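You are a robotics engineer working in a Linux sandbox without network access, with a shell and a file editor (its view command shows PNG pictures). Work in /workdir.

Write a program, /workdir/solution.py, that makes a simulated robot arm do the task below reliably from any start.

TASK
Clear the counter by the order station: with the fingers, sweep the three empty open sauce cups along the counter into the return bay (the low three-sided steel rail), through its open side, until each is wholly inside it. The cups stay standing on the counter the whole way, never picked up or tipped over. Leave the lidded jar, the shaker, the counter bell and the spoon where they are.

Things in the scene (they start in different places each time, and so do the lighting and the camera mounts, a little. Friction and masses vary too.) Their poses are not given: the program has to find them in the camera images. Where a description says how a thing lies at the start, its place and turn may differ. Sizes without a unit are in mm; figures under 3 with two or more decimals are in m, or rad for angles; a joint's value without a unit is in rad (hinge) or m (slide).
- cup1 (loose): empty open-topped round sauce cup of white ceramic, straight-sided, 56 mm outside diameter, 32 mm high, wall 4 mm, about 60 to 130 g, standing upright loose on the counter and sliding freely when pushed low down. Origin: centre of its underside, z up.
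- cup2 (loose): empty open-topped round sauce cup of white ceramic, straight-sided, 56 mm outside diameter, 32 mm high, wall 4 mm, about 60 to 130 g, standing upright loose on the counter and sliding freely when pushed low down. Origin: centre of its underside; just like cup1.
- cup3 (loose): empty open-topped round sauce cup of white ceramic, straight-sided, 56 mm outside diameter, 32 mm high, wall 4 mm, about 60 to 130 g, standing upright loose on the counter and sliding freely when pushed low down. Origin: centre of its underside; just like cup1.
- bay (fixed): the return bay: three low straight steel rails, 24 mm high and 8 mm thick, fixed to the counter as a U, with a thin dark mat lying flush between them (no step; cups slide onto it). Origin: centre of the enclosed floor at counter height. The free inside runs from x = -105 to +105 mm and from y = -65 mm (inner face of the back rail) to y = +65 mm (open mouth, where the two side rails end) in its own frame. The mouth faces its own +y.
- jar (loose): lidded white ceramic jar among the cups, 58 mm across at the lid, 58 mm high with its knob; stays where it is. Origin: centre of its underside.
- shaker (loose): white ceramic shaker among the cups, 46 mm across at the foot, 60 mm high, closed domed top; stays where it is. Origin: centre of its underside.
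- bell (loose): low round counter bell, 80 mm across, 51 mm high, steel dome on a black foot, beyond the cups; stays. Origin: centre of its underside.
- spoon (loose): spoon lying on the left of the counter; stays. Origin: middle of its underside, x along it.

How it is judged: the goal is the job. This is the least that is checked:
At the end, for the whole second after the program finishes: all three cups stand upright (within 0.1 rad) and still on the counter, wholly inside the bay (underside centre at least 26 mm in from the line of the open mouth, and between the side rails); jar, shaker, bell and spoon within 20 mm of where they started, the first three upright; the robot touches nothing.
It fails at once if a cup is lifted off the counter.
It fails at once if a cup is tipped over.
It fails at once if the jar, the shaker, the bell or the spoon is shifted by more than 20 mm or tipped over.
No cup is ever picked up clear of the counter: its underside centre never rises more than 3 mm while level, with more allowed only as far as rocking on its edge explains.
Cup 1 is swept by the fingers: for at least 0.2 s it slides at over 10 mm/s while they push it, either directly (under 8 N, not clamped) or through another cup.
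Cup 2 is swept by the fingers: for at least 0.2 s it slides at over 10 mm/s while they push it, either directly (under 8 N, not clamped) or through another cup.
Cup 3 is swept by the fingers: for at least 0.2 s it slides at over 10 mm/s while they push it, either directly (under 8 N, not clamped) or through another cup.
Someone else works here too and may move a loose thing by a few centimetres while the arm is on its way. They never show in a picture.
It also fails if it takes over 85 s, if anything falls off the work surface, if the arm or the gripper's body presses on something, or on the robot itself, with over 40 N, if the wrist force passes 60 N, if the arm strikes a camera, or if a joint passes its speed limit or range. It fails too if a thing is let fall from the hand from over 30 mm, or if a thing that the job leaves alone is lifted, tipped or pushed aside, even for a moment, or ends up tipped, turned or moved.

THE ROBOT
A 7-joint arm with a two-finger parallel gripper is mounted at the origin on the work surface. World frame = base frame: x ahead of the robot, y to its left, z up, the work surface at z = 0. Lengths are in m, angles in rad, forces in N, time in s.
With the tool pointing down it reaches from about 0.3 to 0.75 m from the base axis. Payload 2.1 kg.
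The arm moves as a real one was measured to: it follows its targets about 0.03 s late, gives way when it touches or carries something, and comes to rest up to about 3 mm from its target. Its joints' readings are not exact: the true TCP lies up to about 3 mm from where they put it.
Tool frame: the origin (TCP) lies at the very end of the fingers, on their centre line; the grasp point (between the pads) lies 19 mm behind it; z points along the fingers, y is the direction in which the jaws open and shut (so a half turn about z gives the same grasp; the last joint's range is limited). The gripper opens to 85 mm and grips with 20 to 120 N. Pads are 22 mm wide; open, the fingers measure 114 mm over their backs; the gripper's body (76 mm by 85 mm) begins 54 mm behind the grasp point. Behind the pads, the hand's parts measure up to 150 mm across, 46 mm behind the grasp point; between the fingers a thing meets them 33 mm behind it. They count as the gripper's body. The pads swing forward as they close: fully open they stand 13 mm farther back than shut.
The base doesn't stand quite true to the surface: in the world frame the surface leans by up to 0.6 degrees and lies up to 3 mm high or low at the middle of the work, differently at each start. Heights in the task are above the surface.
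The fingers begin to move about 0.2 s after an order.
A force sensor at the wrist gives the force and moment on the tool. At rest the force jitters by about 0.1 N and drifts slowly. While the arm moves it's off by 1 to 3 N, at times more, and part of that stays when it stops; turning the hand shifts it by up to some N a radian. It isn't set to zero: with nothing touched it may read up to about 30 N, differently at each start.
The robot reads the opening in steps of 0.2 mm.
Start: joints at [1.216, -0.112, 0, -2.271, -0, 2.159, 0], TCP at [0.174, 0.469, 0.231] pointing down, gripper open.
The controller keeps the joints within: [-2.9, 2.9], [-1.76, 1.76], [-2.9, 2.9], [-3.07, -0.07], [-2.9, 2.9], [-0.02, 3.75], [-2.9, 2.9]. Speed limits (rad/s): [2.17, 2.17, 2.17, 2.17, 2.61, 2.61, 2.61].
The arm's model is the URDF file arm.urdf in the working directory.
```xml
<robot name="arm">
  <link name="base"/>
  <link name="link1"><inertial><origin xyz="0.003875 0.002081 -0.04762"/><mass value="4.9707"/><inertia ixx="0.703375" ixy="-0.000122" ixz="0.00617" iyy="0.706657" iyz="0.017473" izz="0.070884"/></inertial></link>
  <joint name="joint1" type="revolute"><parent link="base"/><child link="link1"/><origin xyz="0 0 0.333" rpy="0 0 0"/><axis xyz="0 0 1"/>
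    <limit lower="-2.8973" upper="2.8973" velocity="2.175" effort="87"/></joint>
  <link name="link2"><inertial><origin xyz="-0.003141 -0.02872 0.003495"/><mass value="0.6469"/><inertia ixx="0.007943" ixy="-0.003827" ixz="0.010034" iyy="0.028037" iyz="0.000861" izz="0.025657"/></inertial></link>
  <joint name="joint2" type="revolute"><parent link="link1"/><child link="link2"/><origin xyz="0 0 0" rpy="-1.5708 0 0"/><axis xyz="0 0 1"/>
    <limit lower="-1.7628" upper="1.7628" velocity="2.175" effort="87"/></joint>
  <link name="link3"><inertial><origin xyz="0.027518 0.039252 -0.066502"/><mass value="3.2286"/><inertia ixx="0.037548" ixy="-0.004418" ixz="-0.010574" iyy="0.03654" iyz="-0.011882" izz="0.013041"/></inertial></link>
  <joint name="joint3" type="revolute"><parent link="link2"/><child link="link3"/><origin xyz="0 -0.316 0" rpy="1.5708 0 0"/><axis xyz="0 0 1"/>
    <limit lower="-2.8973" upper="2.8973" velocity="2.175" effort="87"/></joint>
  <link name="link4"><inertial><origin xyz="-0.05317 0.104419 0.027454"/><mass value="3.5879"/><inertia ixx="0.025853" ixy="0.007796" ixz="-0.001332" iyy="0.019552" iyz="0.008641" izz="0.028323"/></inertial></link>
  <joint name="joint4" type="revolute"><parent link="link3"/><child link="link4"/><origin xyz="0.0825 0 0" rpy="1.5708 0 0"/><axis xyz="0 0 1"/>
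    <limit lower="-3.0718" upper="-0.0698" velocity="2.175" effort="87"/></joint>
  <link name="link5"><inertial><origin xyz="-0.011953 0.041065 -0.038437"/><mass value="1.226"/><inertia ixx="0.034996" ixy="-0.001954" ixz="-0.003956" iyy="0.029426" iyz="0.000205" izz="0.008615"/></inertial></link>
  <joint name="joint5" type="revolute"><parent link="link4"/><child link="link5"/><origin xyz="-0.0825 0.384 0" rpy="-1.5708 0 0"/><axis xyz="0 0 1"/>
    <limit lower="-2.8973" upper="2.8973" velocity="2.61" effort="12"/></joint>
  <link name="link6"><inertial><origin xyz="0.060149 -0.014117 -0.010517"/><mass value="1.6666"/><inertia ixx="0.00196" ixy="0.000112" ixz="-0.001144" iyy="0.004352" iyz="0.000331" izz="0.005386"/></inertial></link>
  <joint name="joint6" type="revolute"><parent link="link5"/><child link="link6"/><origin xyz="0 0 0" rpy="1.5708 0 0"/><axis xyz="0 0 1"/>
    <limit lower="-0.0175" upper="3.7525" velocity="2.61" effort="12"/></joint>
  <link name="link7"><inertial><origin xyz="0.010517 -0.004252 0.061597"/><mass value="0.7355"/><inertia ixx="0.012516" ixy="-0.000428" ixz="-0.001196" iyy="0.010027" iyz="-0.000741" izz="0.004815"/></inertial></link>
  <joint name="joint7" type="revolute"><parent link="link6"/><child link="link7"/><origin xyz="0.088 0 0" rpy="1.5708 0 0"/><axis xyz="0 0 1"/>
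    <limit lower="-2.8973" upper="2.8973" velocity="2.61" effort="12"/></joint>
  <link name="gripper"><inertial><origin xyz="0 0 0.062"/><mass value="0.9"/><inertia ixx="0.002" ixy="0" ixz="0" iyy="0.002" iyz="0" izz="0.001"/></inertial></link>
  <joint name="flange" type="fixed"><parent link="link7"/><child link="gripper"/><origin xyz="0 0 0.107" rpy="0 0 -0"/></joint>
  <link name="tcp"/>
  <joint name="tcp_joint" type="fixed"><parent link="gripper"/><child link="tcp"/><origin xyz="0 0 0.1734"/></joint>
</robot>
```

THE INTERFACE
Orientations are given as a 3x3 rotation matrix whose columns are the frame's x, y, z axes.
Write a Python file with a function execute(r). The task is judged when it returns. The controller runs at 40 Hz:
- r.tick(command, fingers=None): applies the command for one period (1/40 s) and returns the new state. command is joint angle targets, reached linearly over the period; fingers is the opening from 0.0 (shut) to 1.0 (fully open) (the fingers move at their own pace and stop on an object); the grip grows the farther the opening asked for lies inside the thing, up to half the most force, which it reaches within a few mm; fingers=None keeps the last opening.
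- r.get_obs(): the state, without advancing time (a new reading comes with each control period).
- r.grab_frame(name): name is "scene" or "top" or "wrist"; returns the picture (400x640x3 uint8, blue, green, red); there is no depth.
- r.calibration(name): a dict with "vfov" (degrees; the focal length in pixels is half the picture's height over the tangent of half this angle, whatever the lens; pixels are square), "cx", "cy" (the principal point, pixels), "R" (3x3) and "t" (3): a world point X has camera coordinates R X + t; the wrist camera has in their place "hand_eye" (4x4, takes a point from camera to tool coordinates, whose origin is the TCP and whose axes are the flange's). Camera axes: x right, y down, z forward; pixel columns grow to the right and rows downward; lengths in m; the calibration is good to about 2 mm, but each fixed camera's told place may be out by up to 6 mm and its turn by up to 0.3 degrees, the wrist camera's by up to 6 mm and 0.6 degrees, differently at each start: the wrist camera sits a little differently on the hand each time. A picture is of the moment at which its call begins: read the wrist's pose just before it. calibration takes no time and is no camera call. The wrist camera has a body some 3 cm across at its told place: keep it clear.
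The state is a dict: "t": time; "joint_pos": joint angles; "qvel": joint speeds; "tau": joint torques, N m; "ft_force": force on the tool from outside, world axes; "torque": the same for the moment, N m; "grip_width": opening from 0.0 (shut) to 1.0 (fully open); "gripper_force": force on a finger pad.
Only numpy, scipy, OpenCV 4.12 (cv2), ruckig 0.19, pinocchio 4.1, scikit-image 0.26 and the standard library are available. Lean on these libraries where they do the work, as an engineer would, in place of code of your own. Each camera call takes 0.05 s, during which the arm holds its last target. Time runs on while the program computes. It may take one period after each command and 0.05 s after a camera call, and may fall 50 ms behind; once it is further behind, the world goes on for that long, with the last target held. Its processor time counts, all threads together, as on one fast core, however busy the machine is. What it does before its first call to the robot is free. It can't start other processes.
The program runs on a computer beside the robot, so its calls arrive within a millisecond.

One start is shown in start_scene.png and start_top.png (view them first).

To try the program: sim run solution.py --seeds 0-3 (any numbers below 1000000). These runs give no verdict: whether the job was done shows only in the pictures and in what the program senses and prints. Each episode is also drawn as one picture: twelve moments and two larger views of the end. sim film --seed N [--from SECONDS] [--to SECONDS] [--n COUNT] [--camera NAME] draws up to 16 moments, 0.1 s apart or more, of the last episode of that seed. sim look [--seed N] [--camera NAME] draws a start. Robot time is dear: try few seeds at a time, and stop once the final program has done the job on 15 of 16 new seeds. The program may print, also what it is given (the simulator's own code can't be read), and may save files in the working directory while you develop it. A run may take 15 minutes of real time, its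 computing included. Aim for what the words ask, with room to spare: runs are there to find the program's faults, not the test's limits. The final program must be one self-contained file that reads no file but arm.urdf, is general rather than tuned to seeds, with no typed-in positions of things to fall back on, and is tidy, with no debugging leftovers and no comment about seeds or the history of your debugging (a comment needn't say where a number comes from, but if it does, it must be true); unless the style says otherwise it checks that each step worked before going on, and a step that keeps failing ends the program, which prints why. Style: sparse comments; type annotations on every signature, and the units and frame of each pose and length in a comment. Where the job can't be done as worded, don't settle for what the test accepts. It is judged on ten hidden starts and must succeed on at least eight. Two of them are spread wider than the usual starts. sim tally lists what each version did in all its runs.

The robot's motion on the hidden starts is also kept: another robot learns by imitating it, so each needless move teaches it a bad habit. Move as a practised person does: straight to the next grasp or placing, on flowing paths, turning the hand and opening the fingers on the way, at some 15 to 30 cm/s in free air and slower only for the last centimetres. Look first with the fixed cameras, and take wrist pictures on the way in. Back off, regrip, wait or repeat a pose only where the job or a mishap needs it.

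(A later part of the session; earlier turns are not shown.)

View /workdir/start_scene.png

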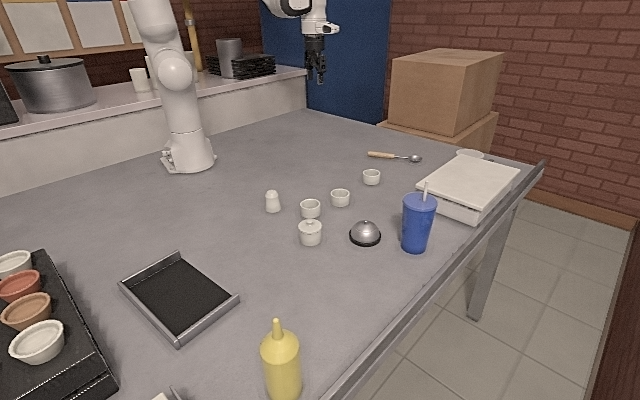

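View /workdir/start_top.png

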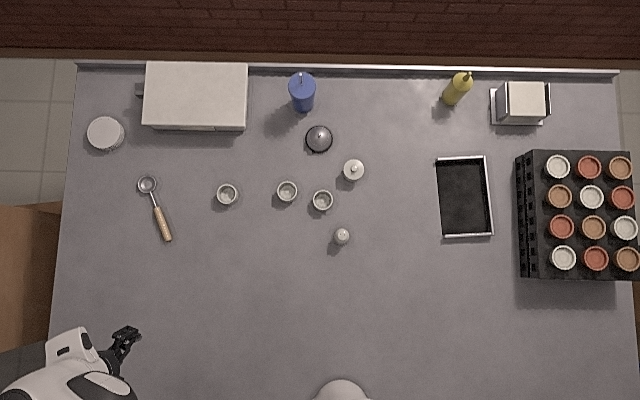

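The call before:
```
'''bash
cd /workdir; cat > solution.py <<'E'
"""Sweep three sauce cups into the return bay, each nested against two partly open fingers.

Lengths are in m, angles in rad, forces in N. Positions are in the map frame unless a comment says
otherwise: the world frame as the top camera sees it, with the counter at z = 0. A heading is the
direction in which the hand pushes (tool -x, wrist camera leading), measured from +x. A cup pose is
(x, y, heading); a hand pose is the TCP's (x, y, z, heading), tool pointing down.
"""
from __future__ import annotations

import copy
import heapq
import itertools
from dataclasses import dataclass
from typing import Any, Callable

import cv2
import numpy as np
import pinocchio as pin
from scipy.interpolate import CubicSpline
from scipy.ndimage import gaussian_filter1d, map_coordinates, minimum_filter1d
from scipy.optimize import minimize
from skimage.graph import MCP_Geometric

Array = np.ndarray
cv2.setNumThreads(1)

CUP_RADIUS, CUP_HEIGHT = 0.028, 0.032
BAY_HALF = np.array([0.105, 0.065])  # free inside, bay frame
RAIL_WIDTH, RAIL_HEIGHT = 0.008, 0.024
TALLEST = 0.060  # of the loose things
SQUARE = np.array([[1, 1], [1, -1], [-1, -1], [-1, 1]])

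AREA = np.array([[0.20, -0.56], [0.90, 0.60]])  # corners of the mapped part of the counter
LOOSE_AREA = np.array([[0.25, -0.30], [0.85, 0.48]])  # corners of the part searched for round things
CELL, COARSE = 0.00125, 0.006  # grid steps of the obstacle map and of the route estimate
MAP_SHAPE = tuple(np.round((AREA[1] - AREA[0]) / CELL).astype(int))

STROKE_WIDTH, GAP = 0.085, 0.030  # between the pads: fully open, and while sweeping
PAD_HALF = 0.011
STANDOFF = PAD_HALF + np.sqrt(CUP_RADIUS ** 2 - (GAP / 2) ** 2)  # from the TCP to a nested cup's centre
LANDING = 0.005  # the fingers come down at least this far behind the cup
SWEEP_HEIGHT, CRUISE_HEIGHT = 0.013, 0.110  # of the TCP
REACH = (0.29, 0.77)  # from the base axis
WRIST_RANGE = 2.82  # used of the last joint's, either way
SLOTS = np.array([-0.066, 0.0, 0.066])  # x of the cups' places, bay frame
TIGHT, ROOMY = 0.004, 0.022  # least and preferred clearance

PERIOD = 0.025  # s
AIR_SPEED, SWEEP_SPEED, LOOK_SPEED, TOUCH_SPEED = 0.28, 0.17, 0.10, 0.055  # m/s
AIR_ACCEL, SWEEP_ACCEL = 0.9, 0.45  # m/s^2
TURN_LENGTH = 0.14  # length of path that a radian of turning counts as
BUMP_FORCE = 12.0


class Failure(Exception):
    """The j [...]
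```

View /workdir/m.png

```text
l29 bay differs Bay(xy=array([ 0.59152676, -0.23130175]), yaw=0.08811929119488085) (array([ 0.60606569, -0.23007438]), 0.08471045223412113)
l72 bay differs Bay(xy=array([ 0.63242394, -0.17857653]), yaw=0.17897402768864862) (array([ 0.6482406 , -0.17592371]), 0.18004666136504033)
multiprocessing.pool.RemoteTraceback: 
"""
Traceback (most recent call last):
  File "/workdir/dev/t4.py", line 10, in run
    n,img,c=L;t0=time.process_time();v=mk(img,c);th=find_things(v);cups=[x for x in th if x.kind is CUP];bay=find_bay(v,np.array([x.xy for x in cups]));room=Room(bay,*find_clutter(v,th,bay))
                                                                                                             ~~~~~~~~^^^^^^^^^^^^^^^^^^^^^^^^^^^^^^^^^^
  File "/workdir/solution.py", line 237, in find_bay
    raise Failure("the bay is missing from the top picture")
solution.Failure: the bay is missing from the top picture
"""

The above exception was the direct cause of the following exception:

Traceback (most recent call last):
  File "/workdir/dev/t4.py", line 26, in <module>
    R=Pool(2).map(run,sets,1)
solution.Failure: the bay is missing from the top picture

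real	1m6.420s
user	2m5.224s
sys	0m1.417s
```

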